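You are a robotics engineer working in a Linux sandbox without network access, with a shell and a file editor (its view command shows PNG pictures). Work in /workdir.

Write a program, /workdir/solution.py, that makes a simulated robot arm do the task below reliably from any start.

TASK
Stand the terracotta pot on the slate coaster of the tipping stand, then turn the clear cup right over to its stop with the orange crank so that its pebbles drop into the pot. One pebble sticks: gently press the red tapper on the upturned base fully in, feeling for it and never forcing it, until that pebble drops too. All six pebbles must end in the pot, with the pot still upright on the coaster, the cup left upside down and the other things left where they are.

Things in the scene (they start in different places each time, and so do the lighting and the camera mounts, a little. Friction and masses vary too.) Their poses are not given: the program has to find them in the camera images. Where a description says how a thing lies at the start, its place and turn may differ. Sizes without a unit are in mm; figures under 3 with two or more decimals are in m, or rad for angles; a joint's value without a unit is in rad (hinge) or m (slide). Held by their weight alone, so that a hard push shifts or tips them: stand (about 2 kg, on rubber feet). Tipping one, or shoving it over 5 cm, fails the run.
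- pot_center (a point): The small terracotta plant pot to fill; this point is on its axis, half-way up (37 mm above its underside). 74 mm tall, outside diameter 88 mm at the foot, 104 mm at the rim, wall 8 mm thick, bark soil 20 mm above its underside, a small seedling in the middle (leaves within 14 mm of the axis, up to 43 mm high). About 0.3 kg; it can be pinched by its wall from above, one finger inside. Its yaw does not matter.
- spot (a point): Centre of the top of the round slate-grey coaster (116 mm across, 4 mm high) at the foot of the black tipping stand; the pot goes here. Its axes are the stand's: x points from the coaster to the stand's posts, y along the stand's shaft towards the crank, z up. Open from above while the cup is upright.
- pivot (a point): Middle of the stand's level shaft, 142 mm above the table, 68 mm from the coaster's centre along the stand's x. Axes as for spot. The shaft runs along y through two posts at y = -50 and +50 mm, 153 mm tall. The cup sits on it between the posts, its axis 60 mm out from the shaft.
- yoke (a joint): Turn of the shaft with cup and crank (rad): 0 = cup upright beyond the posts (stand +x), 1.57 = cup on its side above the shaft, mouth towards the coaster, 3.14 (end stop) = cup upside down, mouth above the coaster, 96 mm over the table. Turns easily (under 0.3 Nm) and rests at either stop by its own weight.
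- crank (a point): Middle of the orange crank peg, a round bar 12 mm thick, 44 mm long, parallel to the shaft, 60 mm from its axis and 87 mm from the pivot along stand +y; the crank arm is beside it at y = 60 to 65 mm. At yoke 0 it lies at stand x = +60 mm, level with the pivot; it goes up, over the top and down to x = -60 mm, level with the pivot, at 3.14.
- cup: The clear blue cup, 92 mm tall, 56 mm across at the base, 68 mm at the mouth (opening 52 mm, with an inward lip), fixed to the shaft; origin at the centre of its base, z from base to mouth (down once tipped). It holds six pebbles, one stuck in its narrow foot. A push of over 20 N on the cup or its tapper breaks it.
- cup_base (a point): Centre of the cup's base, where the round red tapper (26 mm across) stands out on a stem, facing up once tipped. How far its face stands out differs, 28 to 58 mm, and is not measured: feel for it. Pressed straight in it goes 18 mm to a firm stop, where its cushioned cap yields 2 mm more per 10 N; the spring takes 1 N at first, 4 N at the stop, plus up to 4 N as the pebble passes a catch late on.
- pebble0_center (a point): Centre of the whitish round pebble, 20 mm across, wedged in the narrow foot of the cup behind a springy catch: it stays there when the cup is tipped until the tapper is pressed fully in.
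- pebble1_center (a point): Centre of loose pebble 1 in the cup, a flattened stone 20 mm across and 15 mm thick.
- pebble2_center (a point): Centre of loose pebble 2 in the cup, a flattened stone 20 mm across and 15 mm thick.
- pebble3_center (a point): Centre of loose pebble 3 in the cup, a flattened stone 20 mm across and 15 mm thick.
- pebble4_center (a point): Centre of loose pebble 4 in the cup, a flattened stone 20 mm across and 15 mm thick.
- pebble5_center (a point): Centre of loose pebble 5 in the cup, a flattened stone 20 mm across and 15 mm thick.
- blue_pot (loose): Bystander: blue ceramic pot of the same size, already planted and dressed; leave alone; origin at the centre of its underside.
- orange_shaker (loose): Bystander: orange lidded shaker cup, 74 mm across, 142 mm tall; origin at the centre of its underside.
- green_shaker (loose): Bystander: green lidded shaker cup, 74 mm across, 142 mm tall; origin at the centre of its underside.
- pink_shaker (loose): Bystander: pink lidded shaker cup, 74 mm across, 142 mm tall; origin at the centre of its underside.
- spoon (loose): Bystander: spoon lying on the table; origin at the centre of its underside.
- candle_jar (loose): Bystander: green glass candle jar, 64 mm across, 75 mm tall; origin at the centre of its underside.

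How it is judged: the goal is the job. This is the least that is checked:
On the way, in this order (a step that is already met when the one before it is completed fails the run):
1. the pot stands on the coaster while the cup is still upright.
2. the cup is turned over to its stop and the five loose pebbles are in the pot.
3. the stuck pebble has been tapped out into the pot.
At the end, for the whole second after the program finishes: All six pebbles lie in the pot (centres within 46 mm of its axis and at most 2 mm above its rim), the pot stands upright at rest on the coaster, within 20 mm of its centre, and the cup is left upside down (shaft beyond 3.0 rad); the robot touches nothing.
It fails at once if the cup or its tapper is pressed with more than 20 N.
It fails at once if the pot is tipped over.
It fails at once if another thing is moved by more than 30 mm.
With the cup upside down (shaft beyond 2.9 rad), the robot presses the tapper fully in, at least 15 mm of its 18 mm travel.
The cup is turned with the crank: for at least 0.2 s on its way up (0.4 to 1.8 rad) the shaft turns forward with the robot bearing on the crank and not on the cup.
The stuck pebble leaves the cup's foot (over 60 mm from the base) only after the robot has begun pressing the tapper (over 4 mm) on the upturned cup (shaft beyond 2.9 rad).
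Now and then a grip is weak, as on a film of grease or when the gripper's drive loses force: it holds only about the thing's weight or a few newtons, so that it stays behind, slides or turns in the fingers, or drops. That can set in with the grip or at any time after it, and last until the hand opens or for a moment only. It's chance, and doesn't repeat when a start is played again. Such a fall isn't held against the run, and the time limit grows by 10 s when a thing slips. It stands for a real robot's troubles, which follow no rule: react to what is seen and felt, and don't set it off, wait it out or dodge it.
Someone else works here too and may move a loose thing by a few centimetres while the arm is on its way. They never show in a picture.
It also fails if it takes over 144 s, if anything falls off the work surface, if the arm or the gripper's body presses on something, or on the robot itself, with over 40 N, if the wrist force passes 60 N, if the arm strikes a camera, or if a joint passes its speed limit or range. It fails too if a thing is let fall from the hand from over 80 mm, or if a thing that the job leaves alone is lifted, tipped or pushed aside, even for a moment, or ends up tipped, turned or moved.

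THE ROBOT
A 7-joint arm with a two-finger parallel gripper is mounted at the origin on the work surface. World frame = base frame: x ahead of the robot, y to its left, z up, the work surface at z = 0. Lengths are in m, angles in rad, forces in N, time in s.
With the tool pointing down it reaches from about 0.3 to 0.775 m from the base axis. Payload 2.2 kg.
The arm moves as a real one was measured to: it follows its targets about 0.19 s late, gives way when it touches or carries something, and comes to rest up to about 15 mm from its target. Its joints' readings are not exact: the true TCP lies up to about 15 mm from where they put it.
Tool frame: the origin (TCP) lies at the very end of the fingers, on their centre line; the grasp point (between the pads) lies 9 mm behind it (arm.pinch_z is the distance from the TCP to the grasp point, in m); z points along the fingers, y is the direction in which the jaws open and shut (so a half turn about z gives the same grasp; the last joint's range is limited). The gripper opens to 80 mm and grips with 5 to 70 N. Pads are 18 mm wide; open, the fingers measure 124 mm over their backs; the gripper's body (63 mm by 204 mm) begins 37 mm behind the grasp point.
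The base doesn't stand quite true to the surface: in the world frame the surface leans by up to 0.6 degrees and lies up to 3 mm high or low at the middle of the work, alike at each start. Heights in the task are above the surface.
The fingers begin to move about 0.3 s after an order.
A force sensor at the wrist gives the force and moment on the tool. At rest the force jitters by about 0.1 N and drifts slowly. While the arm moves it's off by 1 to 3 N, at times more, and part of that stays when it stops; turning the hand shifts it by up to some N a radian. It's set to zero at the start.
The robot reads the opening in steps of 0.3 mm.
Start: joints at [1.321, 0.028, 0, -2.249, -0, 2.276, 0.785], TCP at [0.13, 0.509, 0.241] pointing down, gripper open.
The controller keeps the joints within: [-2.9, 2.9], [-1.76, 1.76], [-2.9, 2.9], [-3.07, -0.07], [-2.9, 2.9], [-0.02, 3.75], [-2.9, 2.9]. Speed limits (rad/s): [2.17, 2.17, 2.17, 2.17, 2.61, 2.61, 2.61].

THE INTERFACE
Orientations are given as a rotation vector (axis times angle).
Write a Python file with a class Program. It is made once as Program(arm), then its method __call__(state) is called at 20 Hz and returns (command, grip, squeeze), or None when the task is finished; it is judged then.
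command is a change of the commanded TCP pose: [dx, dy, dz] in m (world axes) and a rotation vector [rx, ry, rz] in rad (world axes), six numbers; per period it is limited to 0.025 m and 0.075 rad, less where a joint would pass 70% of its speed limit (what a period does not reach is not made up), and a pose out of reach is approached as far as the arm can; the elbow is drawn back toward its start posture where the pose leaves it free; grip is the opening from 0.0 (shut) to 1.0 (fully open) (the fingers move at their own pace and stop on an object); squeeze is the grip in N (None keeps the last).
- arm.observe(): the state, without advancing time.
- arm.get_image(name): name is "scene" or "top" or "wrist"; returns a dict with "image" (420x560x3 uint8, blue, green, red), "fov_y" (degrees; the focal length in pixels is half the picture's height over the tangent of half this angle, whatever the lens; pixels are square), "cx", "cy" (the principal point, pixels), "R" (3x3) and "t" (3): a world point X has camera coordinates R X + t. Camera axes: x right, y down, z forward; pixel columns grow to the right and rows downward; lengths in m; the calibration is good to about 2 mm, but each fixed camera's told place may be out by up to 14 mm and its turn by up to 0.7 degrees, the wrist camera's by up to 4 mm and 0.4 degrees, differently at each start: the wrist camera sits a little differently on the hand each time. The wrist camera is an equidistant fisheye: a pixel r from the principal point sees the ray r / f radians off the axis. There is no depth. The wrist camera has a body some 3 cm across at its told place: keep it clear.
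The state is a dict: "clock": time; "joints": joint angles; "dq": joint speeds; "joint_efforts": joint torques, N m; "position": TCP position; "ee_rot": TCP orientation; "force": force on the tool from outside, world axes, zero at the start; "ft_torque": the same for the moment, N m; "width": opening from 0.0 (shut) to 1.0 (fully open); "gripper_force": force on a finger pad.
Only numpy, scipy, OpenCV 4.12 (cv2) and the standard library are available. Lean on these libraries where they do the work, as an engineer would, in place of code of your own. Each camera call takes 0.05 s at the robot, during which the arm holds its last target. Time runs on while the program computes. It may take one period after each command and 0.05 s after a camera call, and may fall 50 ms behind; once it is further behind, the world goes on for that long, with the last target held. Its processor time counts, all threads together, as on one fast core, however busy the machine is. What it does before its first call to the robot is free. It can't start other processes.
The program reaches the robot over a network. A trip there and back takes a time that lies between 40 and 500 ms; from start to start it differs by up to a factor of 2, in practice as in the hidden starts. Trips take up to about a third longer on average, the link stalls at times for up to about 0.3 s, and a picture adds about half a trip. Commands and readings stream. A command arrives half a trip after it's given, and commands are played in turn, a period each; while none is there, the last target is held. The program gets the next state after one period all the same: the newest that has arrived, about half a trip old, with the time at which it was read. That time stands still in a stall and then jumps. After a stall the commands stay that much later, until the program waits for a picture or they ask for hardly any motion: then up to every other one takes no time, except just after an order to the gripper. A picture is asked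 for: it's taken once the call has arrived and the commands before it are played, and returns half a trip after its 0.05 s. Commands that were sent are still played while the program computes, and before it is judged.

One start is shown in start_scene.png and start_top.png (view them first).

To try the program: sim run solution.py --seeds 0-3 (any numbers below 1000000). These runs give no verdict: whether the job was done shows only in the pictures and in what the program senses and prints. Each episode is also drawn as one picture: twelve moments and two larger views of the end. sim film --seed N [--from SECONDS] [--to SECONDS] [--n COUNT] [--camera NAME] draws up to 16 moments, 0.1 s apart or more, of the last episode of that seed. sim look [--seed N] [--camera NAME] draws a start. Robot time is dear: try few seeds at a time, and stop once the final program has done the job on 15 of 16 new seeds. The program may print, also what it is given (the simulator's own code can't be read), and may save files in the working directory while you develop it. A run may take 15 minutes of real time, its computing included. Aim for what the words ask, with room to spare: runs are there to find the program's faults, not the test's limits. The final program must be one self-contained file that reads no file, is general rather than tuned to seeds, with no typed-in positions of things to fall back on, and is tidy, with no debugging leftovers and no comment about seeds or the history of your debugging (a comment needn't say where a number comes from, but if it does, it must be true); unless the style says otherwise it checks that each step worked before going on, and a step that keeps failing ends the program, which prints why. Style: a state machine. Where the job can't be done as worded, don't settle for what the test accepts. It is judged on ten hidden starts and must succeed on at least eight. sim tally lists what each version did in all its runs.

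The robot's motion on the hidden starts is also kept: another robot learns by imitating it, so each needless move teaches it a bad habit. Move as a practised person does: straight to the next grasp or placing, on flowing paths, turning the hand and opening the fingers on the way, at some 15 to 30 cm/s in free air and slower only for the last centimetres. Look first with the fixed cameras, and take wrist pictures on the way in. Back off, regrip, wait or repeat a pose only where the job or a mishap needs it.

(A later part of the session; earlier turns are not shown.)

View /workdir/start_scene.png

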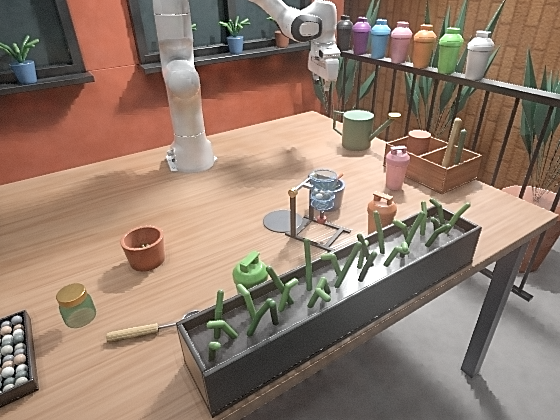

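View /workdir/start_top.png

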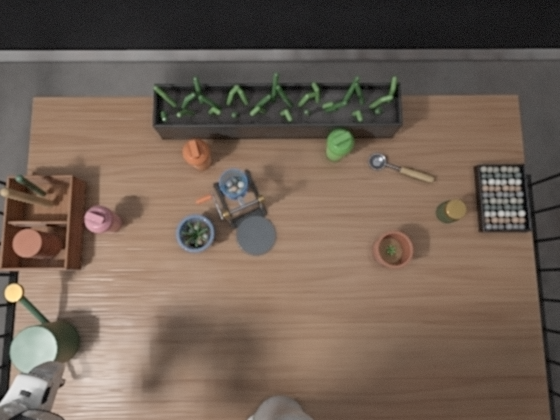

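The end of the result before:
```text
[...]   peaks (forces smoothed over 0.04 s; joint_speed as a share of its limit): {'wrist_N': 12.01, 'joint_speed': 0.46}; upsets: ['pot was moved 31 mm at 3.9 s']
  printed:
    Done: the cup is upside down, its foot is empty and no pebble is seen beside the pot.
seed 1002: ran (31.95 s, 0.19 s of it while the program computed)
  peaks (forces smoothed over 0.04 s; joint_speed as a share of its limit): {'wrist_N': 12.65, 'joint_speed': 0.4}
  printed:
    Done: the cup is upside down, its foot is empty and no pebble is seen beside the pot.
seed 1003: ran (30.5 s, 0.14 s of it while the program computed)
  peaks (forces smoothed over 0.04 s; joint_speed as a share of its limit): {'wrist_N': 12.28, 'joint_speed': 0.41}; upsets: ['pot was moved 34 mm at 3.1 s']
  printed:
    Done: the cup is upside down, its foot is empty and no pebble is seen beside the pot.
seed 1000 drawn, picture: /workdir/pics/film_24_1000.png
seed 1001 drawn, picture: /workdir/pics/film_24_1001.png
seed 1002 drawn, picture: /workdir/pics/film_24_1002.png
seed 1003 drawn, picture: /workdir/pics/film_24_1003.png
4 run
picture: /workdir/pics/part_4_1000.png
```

```bash
cd /workdir && cat > dev/ends.py <<'E'
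import sys,glob,cv2,numpy as np,os
ims=[]
for s in sys.argv[1:]:
    im=cv2.imread(max(glob.glob(f'/workdir/pics/film_*_{s}.png'),key=os.path.getmtime))
    w=cv2.resize(im[740:990,200:460],(520,500),interpolation=cv2.INTER_CUBIC)
    a=cv2.resize(im[0:225,0:300],(333,250)); b=cv2.resize(im[450:675,900:1200],(333,250))
    r=np.hstack([w,np.vstack([a,b])]); cv2.putText(r,s,(5,20),0,.7,(255,255,255),2); ims.append(r)
if len(ims)%2: ims.append(0*ims[0])
cv2.imwrite('/workdir/data/e.png',np.vstack([np.hstack(ims[i:i+2]) for i in range(0,len(ims),2)]))
E
python3 dev/ends.py 1000 1001 1002 1003
```

View /workdir/data/e.png

View /workdir/pics/part_4_1000.png

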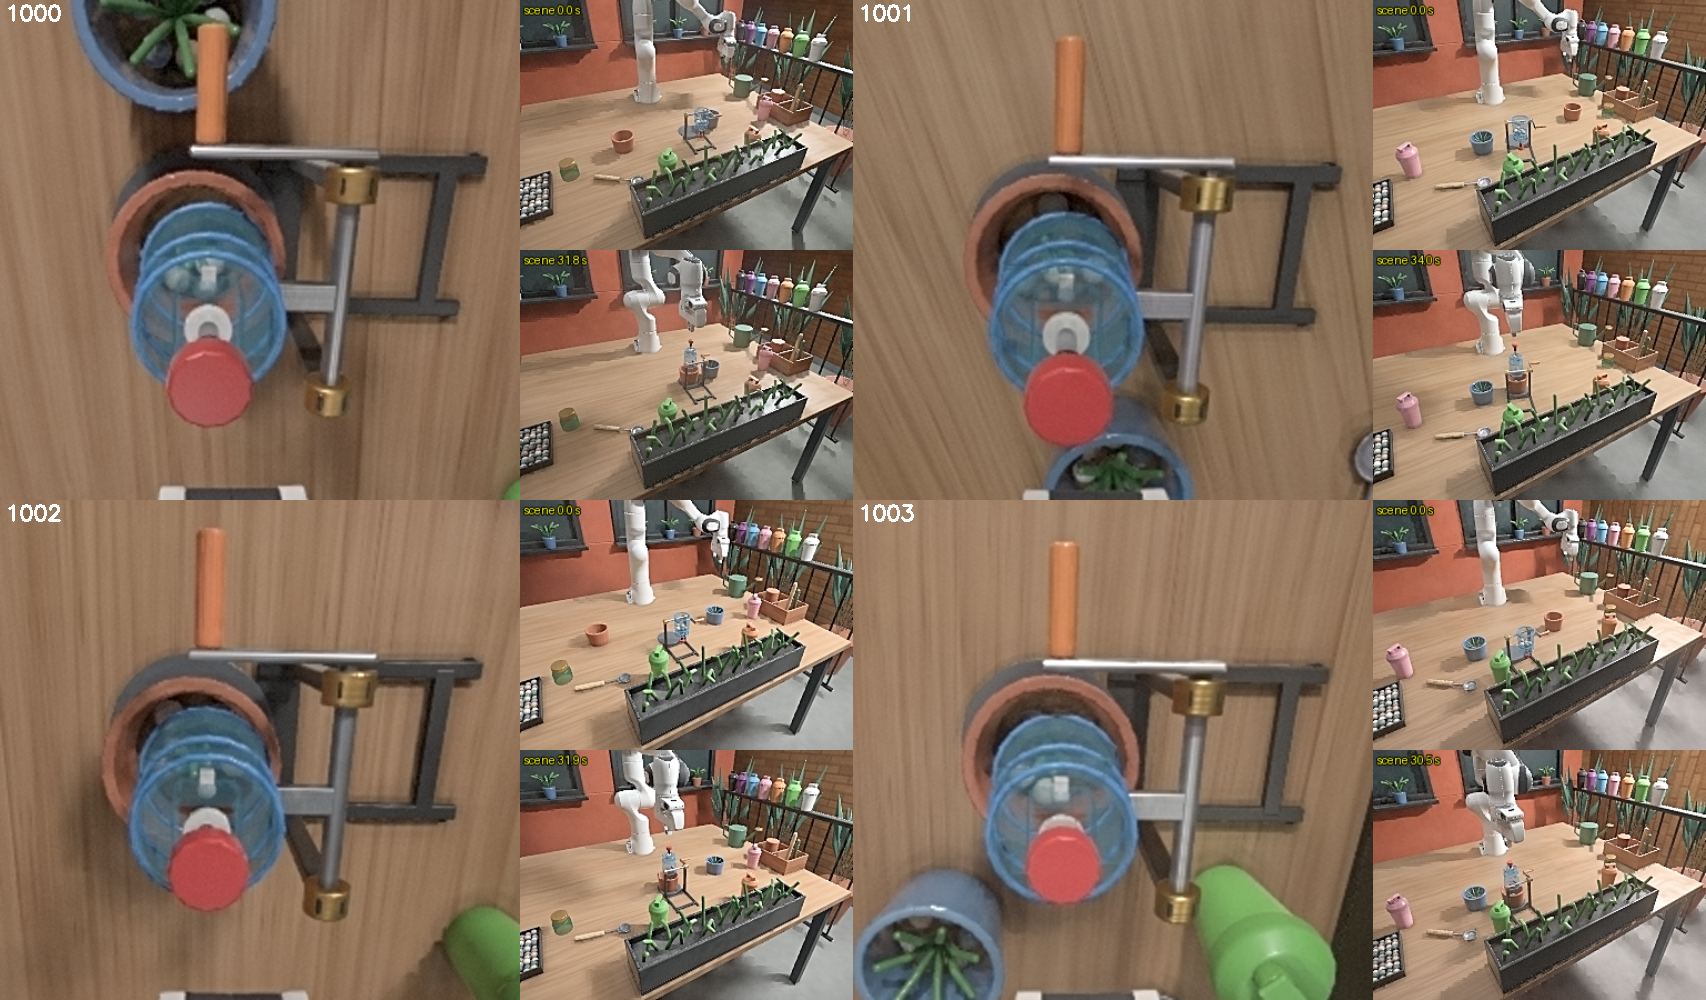

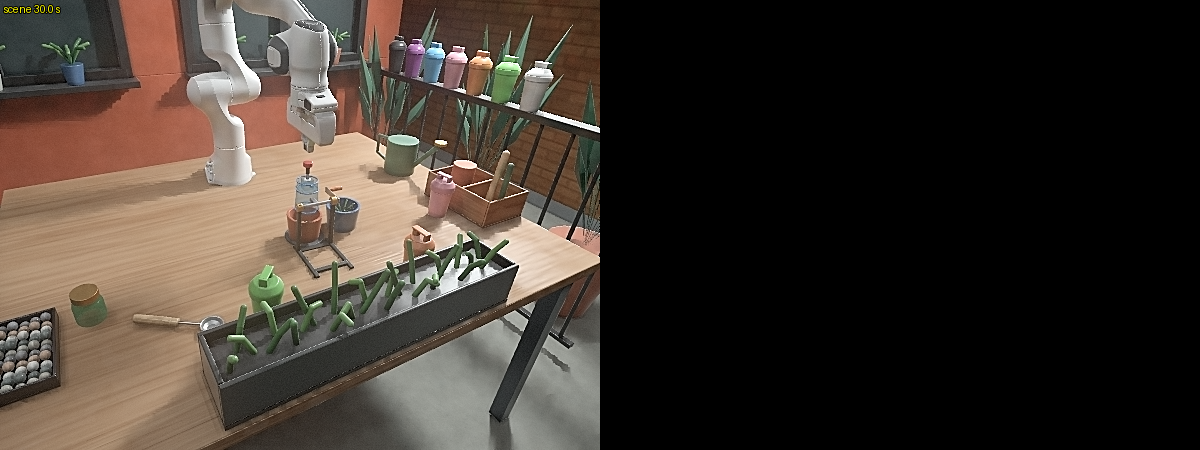

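```bash
cd /workdir && sim run solution.py --seeds 1004-1009 | tee data/b2.txt | grep -v drawn
cat > dev/ends.py <<'E'
import sys,glob,cv2,numpy as np,os,subprocess
ims=[]
for s in sys.argv[1:]:
    im=cv2.imread(max(glob.glob(f'/workdir/pics/film_*_{s}.png'),key=os.path.getmtime))
    o=subprocess.run(f'sim film --seed {s} --from 200 --n 1 --camera scene',shell=True,capture_output=True,text=True).stdout
    if 'picture' not in o: print(o)
    sc=cv2.imread(o.split('picture:')[-1].strip())
    w=cv2.resize(im[720:1000,180:460],(450,450),interpolation=cv2.INTER_CUBIC)
    r=np.hstack([w,cv2.resize(sc[150:300,215:385],(510,450),interpolation=cv2.INTER_CUBIC)]); r[:16,450:530]=sc[:16,:80]; cv2.putText(r,s,(5,20),0,.7,(255,255,255),2); ims.append(r)
if len(ims)%2: ims.append(0*ims[0])
cv2.imwrite('/workdir/data/e.png',np.vstack([np.hstack(ims[i:i+2]) for i in range(0,len(ims),2)]))
E
python3 dev/ends.py 1001 1002 1003 1004 1005 1006 1007 1008 1009
```

```text
seed 1004: ran (32.53 s, 0.17 s of it while the program computed)
  peaks (forces smoothed over 0.04 s; joint_speed as a share of its limit): {'wrist_N': 11.61, 'joint_speed': 0.44}; upsets: ['pot was moved 32 mm at 4.7 s']
  printed:
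    Done: the cup is upside down, its foot is empty and no pebble is seen beside the pot.
seed 1005: ran (30.08 s, 0.19 s of it while the program computed)
  peaks (forces smoothed over 0.04 s; joint_speed as a share of its limit): {'wrist_N': 13.05, 'joint_speed': 0.43}
  printed:
    Done: the cup is upside down, its foot is empty and no pebble is seen beside the pot.
seed 1006: ran (33.62 s, 0.21 s of it while the program computed)
  peaks (forces smoothed over 0.04 s; joint_speed as a share of its limit): {'wrist_N': 12.87, 'joint_speed': 0.43}; upsets: ['pot was moved 27 mm at 3.6 s']
  printed:
    Done: the cup is upside down, its foot is empty and no pebble is seen beside the pot.
seed 1007: ran (35.42 s, 0.22 s of it while the program computed)
  peaks (forces smoothed over 0.04 s; joint_speed as a share of its limit): {'wrist_N': 12.67, 'joint_speed': 0.42}; upsets: ['pot was moved 19 mm at 5.1 s']
  printed:
    Done: the cup is upside down, its foot is empty and no pebble is seen beside the pot.
seed 1008: ran (35.68 s, 0.21 s of it while the program computed)
  peaks (forces smoothed over 0.04 s; joint_speed as a share of its limit): {'wrist_N': 12.09, 'joint_speed': 0.41}; upsets: ['pot was moved 19 mm at 5.6 s']
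  printed:
    Done: the cup is upside down, its foot is empty and no pebble is seen beside the pot.
seed 1009: ran (34.42 s, 0.16 s of it while the program computed)
  peaks (forces smoothed over 0.04 s; joint_speed as a share of its limit): {'wrist_N': 12.21, 'joint_speed': 0.43}; upsets: ['pot was moved 32 mm at 5.2 s']
  printed:
    Done: the cup is upside down, its foot is empty and no pebble is seen beside the pot.
6 run
```

View /workdir/data/e.png

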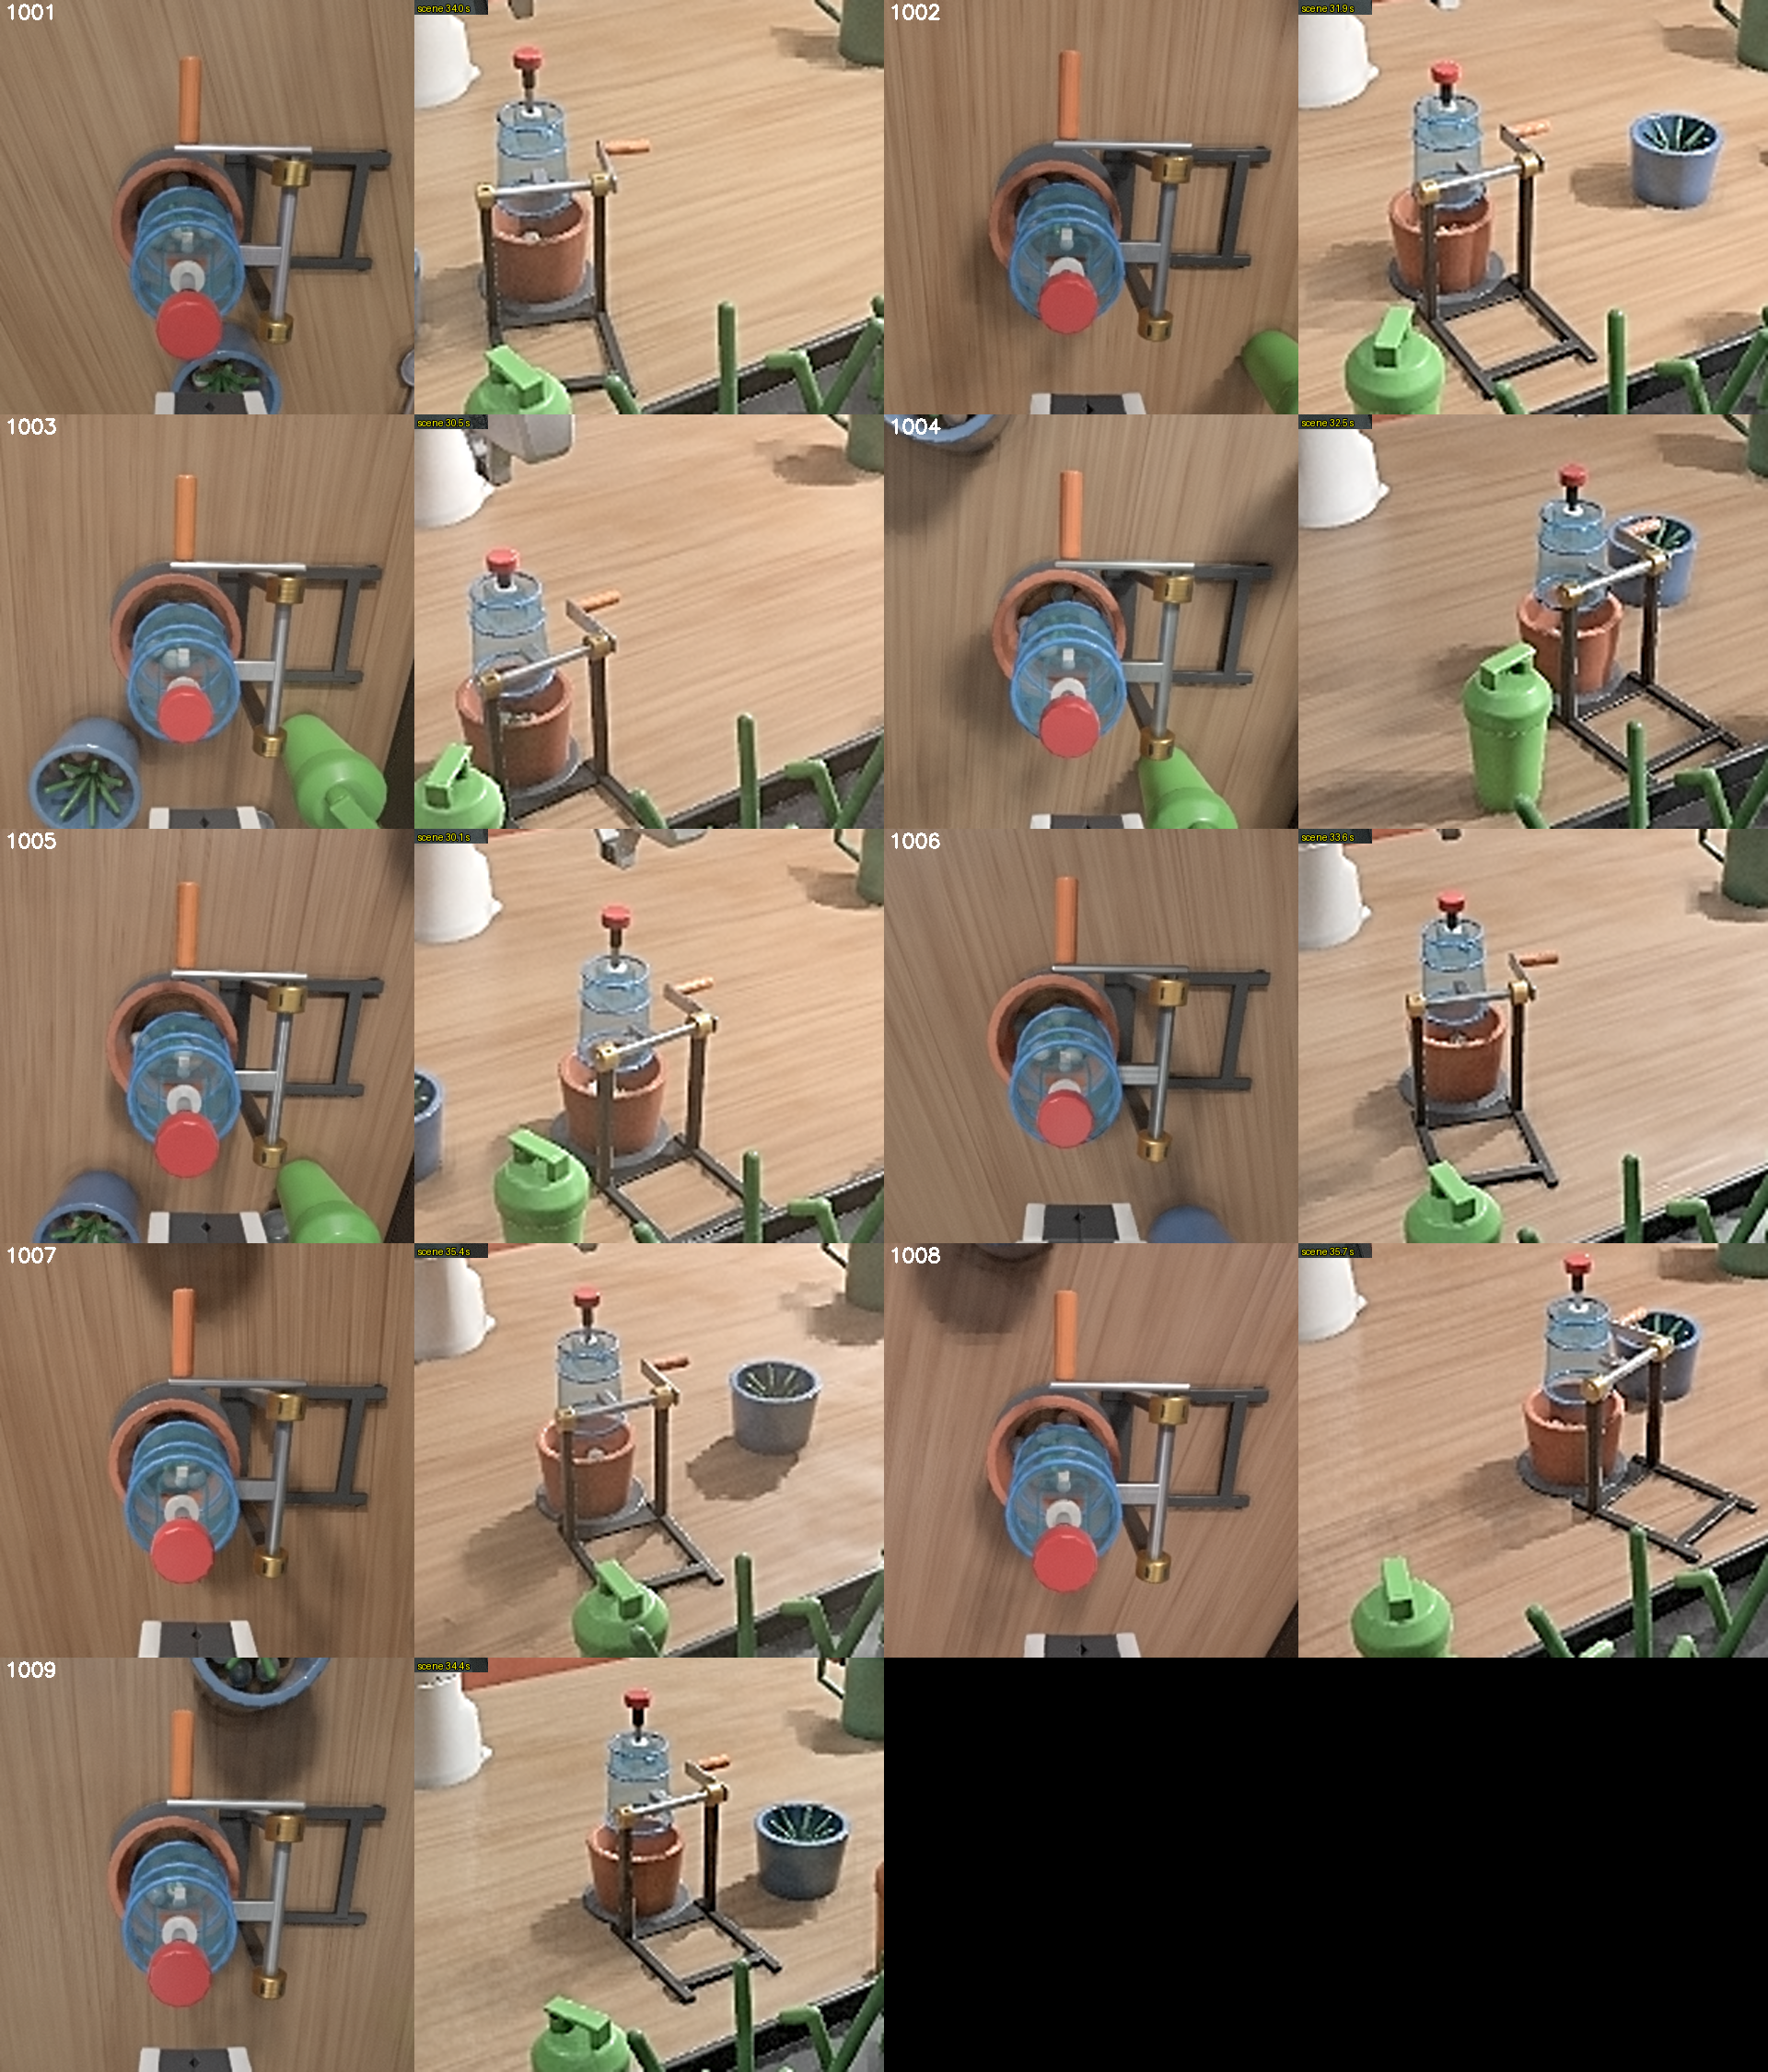

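```bash
cd /workdir && sim run solution.py --seeds 1010-1015 | tee data/b3.txt | grep -v drawn; python3 dev/ends.py 1010 1011 1012 1013 1014 1015; sim tally | tail -4; md5sum solution.py
```

View /workdir/data/e.png

```text
seed 1010: ran (32.93 s, 0.14 s of it while the program computed)
  peaks (forces smoothed over 0.04 s; joint_speed as a share of its limit): {'wrist_N': 12.8, 'joint_speed': 0.39}
  printed:
    Done: the cup is upside down, its foot is empty and no pebble is seen beside the pot.
seed 1011: ran (33.17 s, 0.08 s of it while the program computed)
  peaks (forces smoothed over 0.04 s; joint_speed as a share of its limit): {'wrist_N': 14.1, 'joint_speed': 0.43}; upsets: ['pot was moved 32 mm at 5.3 s']
  printed:
    Done: the cup is upside down, its foot is empty and no pebble is seen beside the pot.
seed 1012: ran (29.63 s, 0.16 s of it while the program computed)
  peaks (forces smoothed over 0.04 s; joint_speed as a share of its limit): {'wrist_N': 14.42, 'joint_speed': 0.43}
  printed:
    Done: the cup is upside down, its foot is empty and no pebble is seen beside the pot.
seed 1013: ran (32.08 s, 0.12 s of it while the program computed)
  peaks (forces smoothed over 0.04 s; joint_speed as a share of its limit): {'wrist_N': 12.43, 'joint_speed': 0.46}; upsets: ['pot was moved 30 mm at 5.4 s']
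  printed:
    Done: the cup is upside down, its foot is empty and no pebble is seen beside the pot.
seed 1014: ran (32.81 s, 0.07 s of it while the program computed)
  peaks (forces smoothed over 0.04 s; joint_speed as a share of its limit): {'wrist_N': 12.59, 'joint_speed': 0.37}
  printed:
    Done: the cup is upside down, its foot is empty and no pebble is seen beside the pot.
seed 1015: ran (29.46 s, 0.09 s of it while the program computed)
  peaks (forces smoothed over 0.04 s; joint_speed as a share of its limit): {'wrist_N': 13.09, 'joint_speed': 0.43}; upsets: ['pot was moved 29 mm at 3.0 s']
  printed:
    Done: the cup is upside down, its foot is empty and no pebble is seen beside the pot.
6 run
version 11, dev/dbg_12.py: 1 runs, on seeds 12; peak wrist force 13 N, highest fall 109 mm, largest shift of a thing to be left alone 0 mm
version 12, dev/dbg_13.py: 1 runs, on seeds 13; peak wrist force 12 N, highest fall 92 mm, largest shift of a thing to be left alone 0 mm
version 13, dev/dbg.py: 2 runs, on seeds 200-201; peak wrist force 12 N, highest fall 91 mm, largest shift of a thing to be left alone 0 mm
version 14, solution.py as it stands: 16 runs, on seeds 1000-1015; peak wrist force 14 N, highest fall 151 mm, largest shift of a thing to be left alone 0 mm
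589622c84f984d4a8ee769b89b7ac789  solution.py
```

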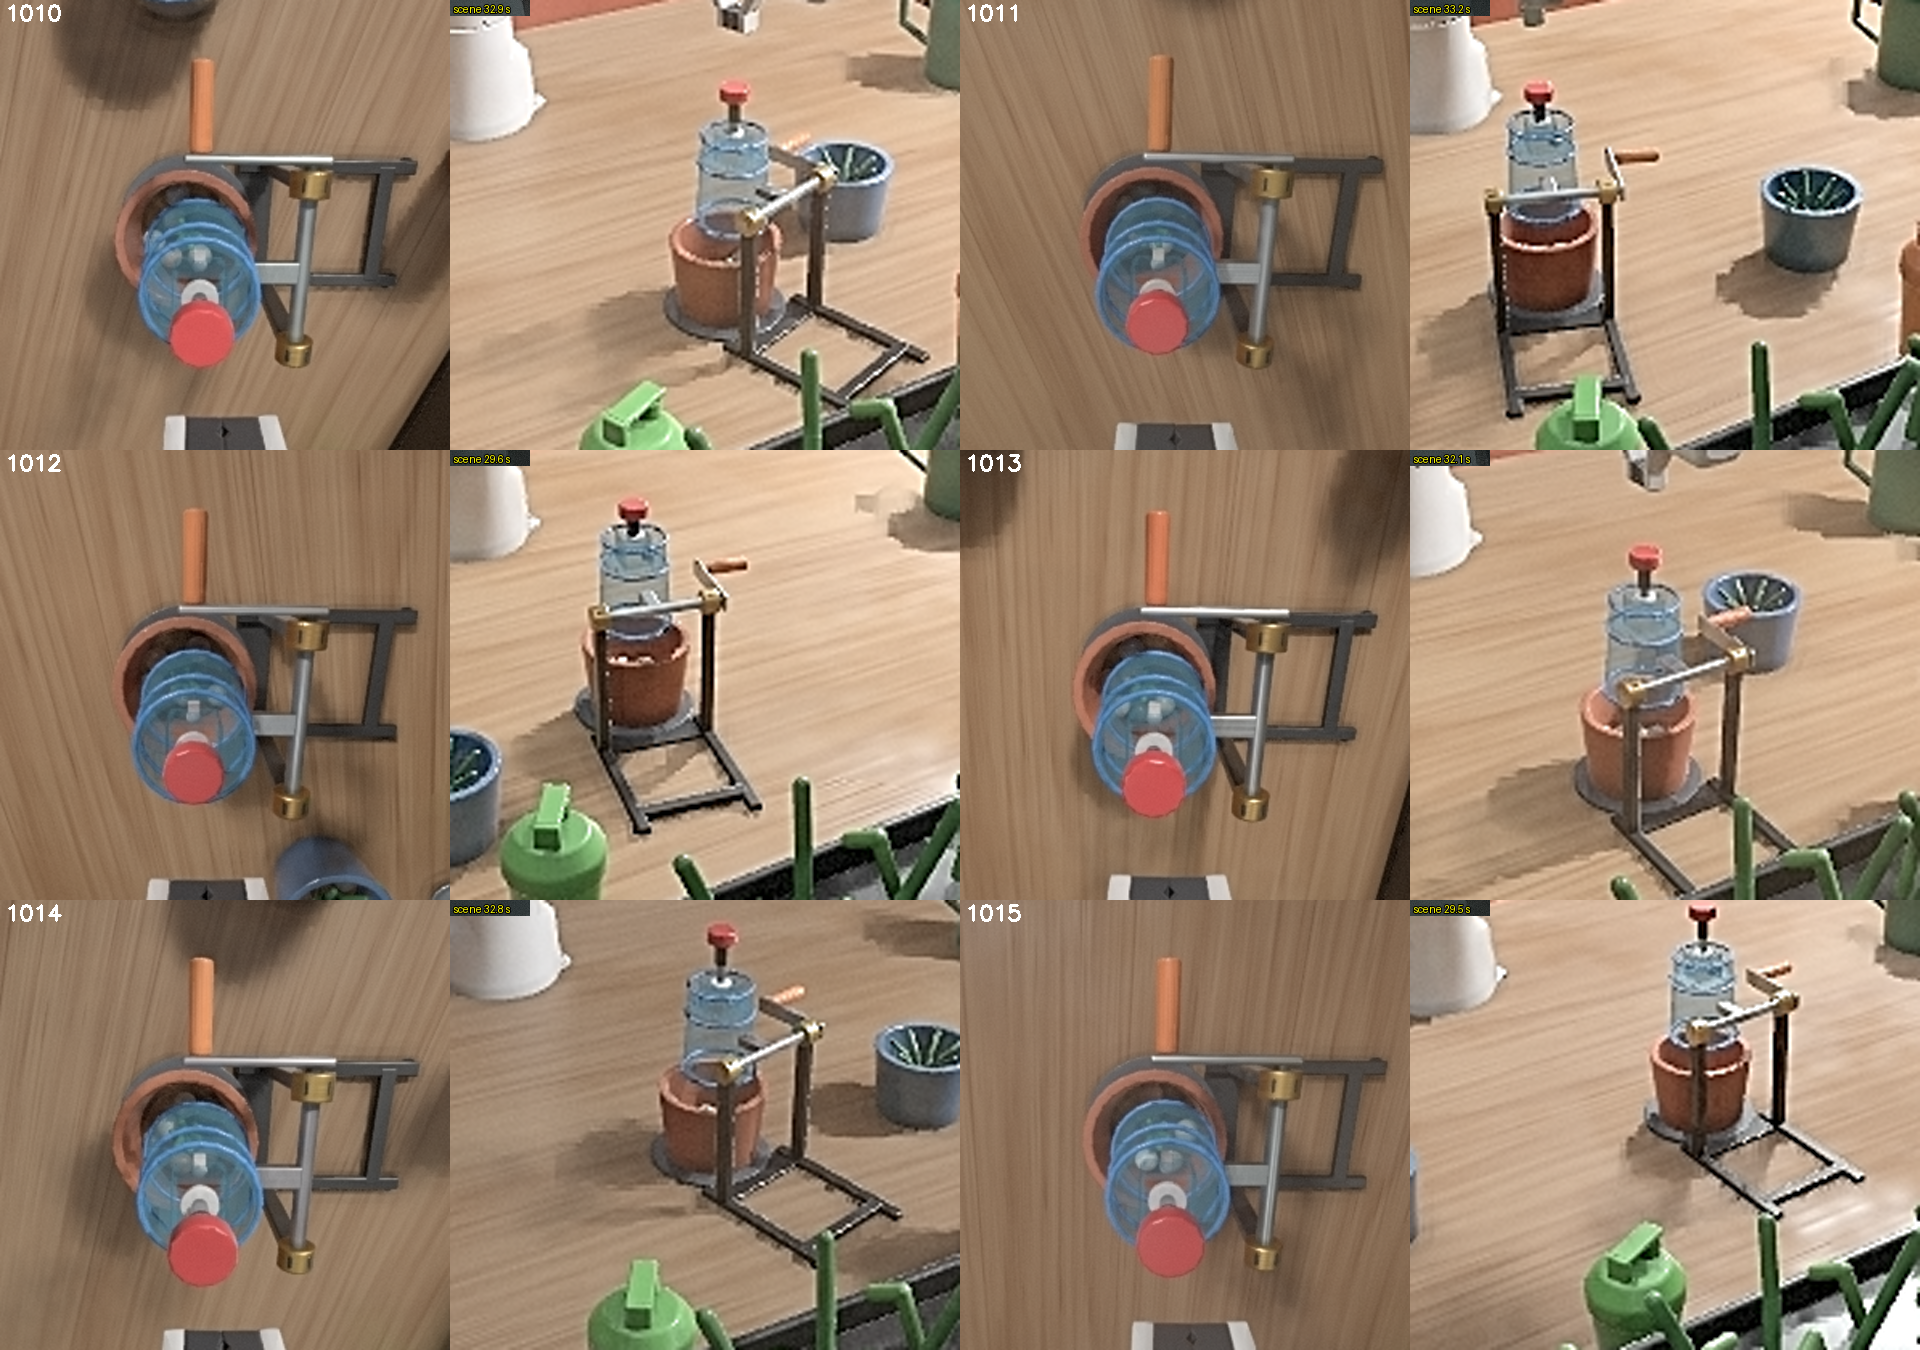

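```bash
cd /workdir && sim --help 2>&1 | head -30; sim tally --help 2>&1 | head; python3 - <<'E'
import glob,cv2,numpy as np,os
for k,seeds in enumerate((range(1000,1008),range(1008,1016))):
    ims=[]
    for s in seeds:
        im=cv2.imread(max(glob.glob(f'pics/film_*_{s}.png'),key=os.path.getmtime))
        r=np.hstack([im[675:1075,0:520],im[745:1125,680:1130].repeat(1,0)[:380] if 0 else im[725:1125,680:1130]]).copy(); cv2.putText(r,str(s),(5,35),0,.7,(255,255,255),2); ims.append(r)
    cv2.imwrite(f'data/w{k}.png',np.vstack([np.hstack(ims[i:i+2]) for i in range(0,8,2)]))
E
```

View /workdir/data/w0.png

View /workdir/data/w1.png

```text
usage: sim [-h] {run,look,film,tally} ...

positional arguments:
  {run,look,film,tally}

options:
  -h, --help            show this help message and exit
usage: sim tally [-h] [program]

positional arguments:
  program

options:
  -h, --help  show this help message and exit
```

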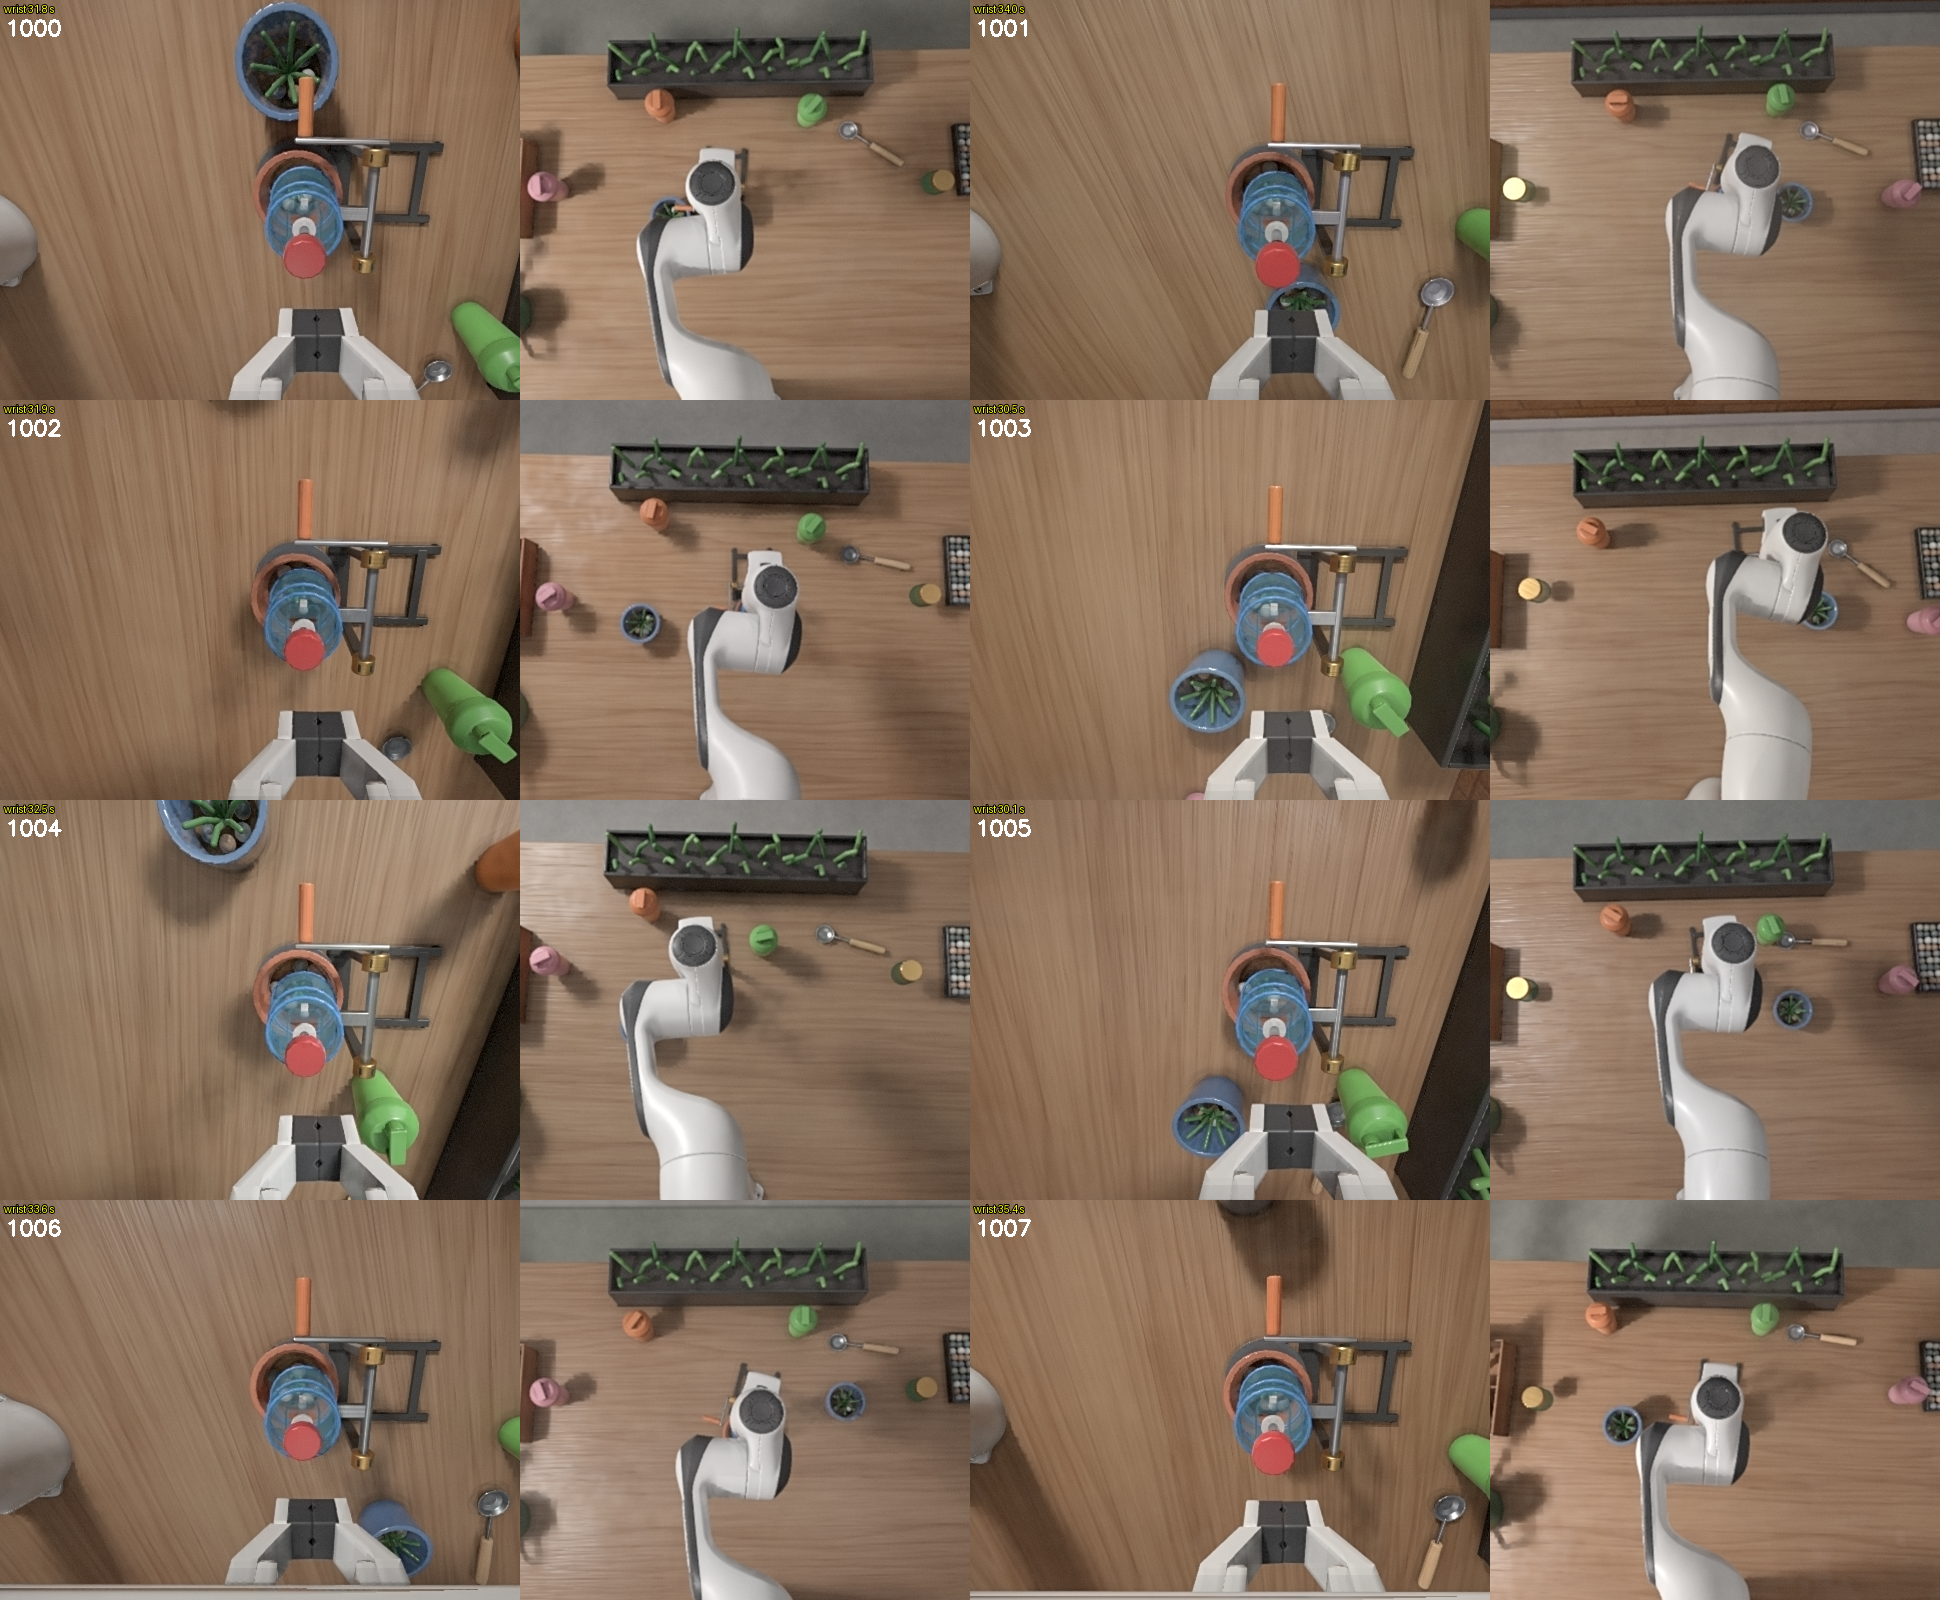

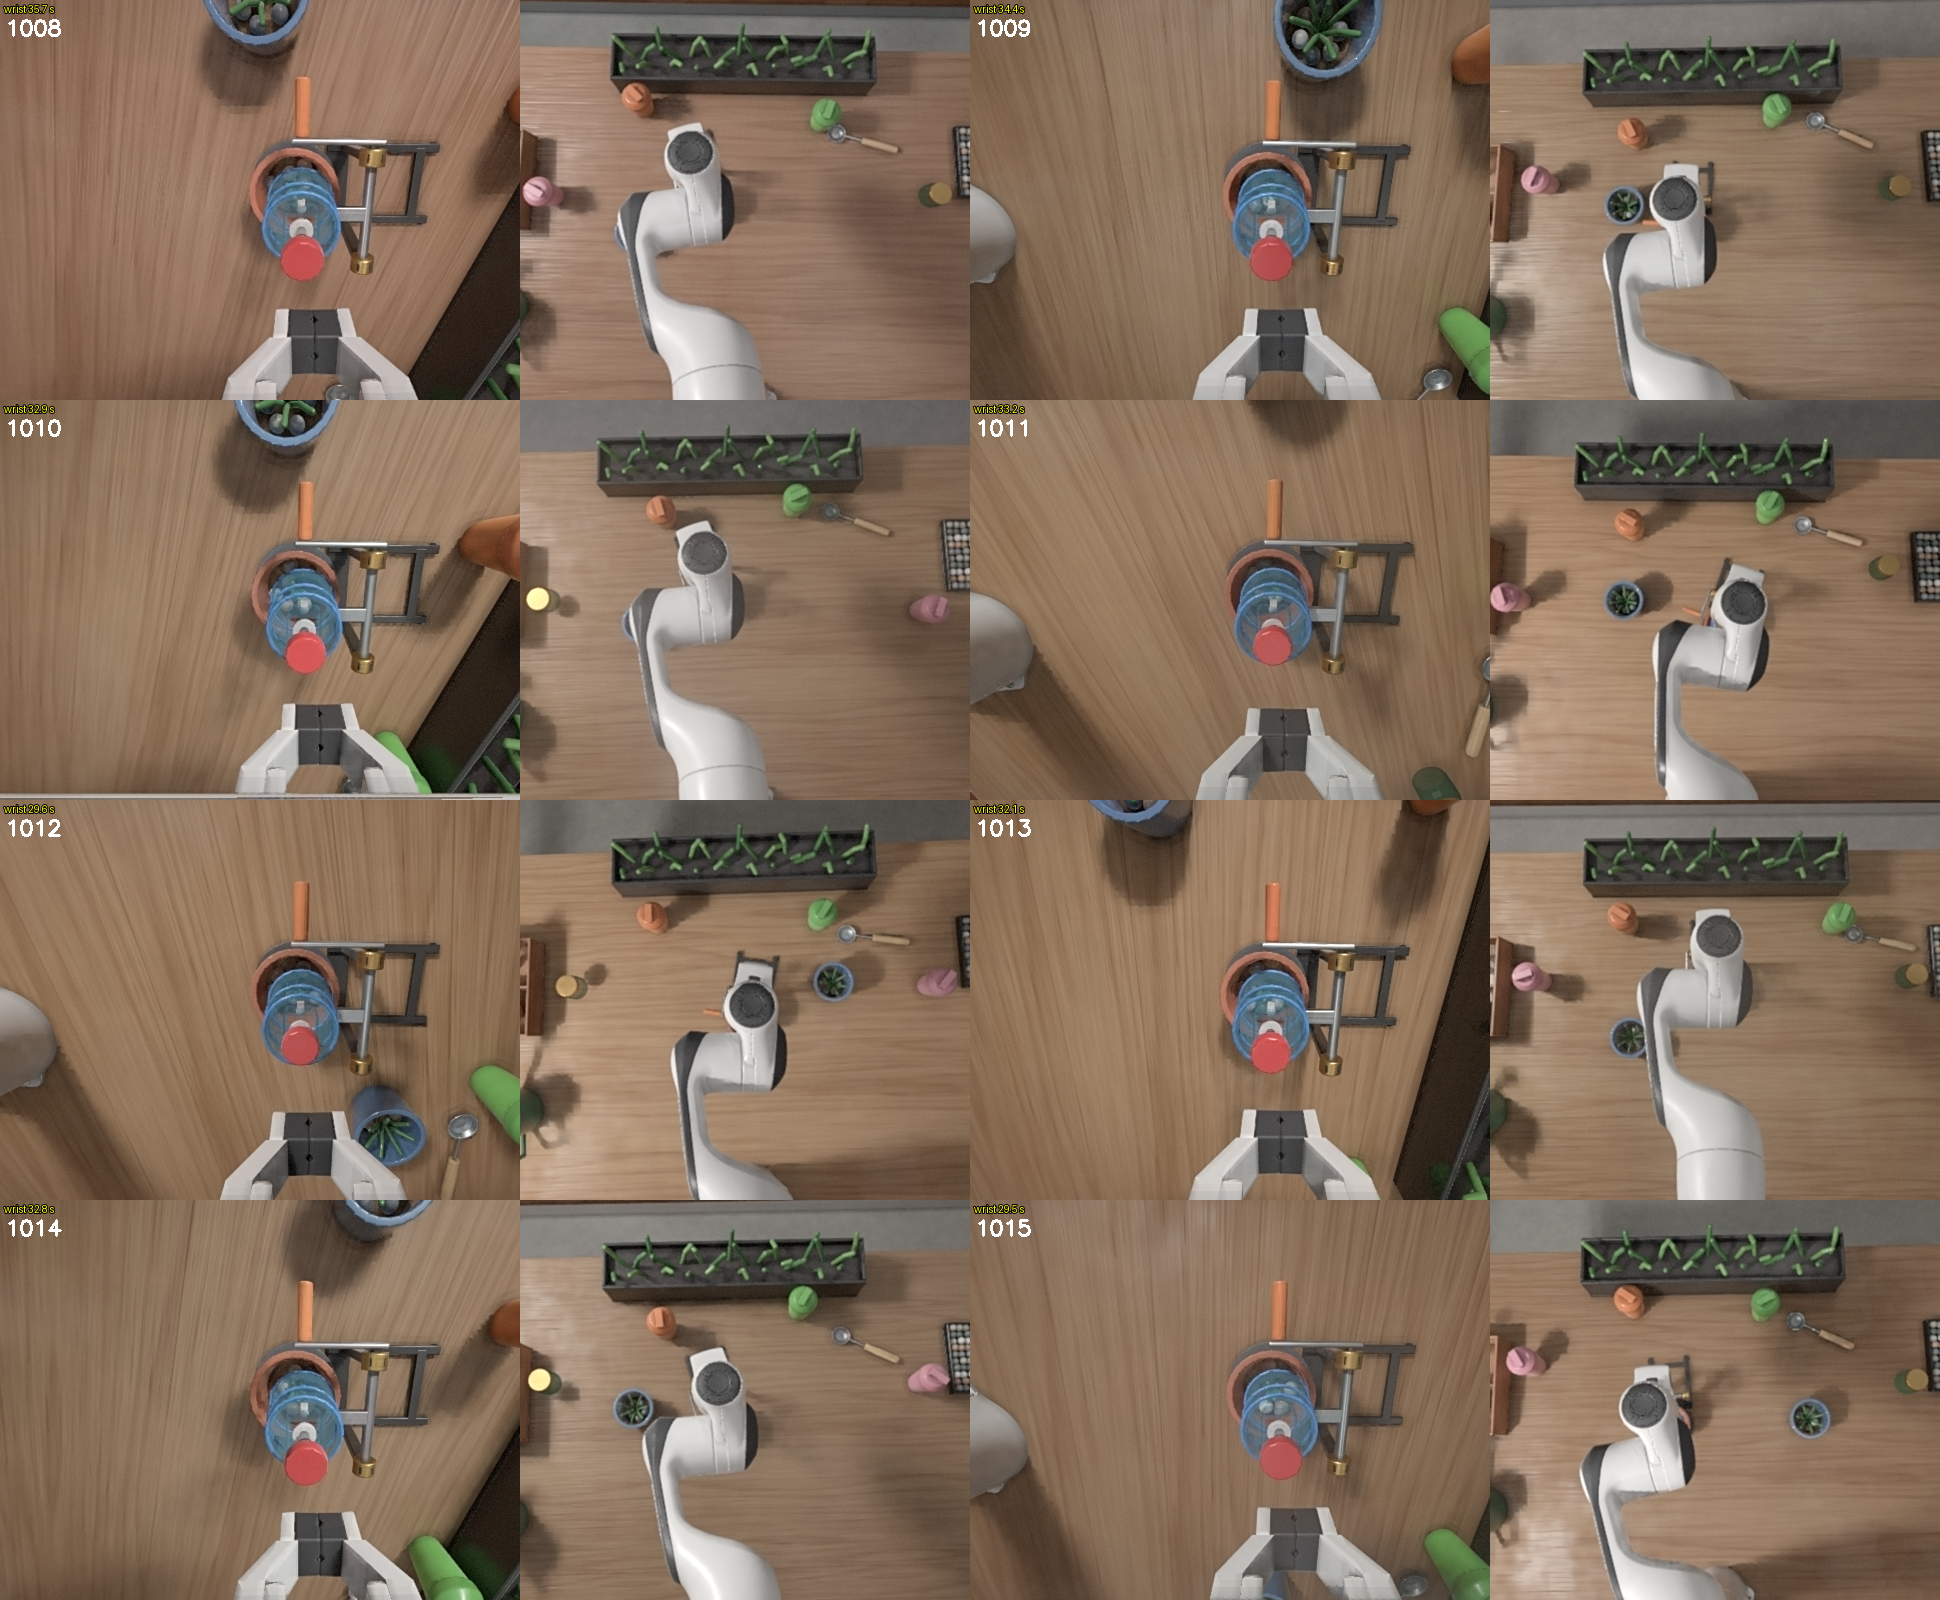

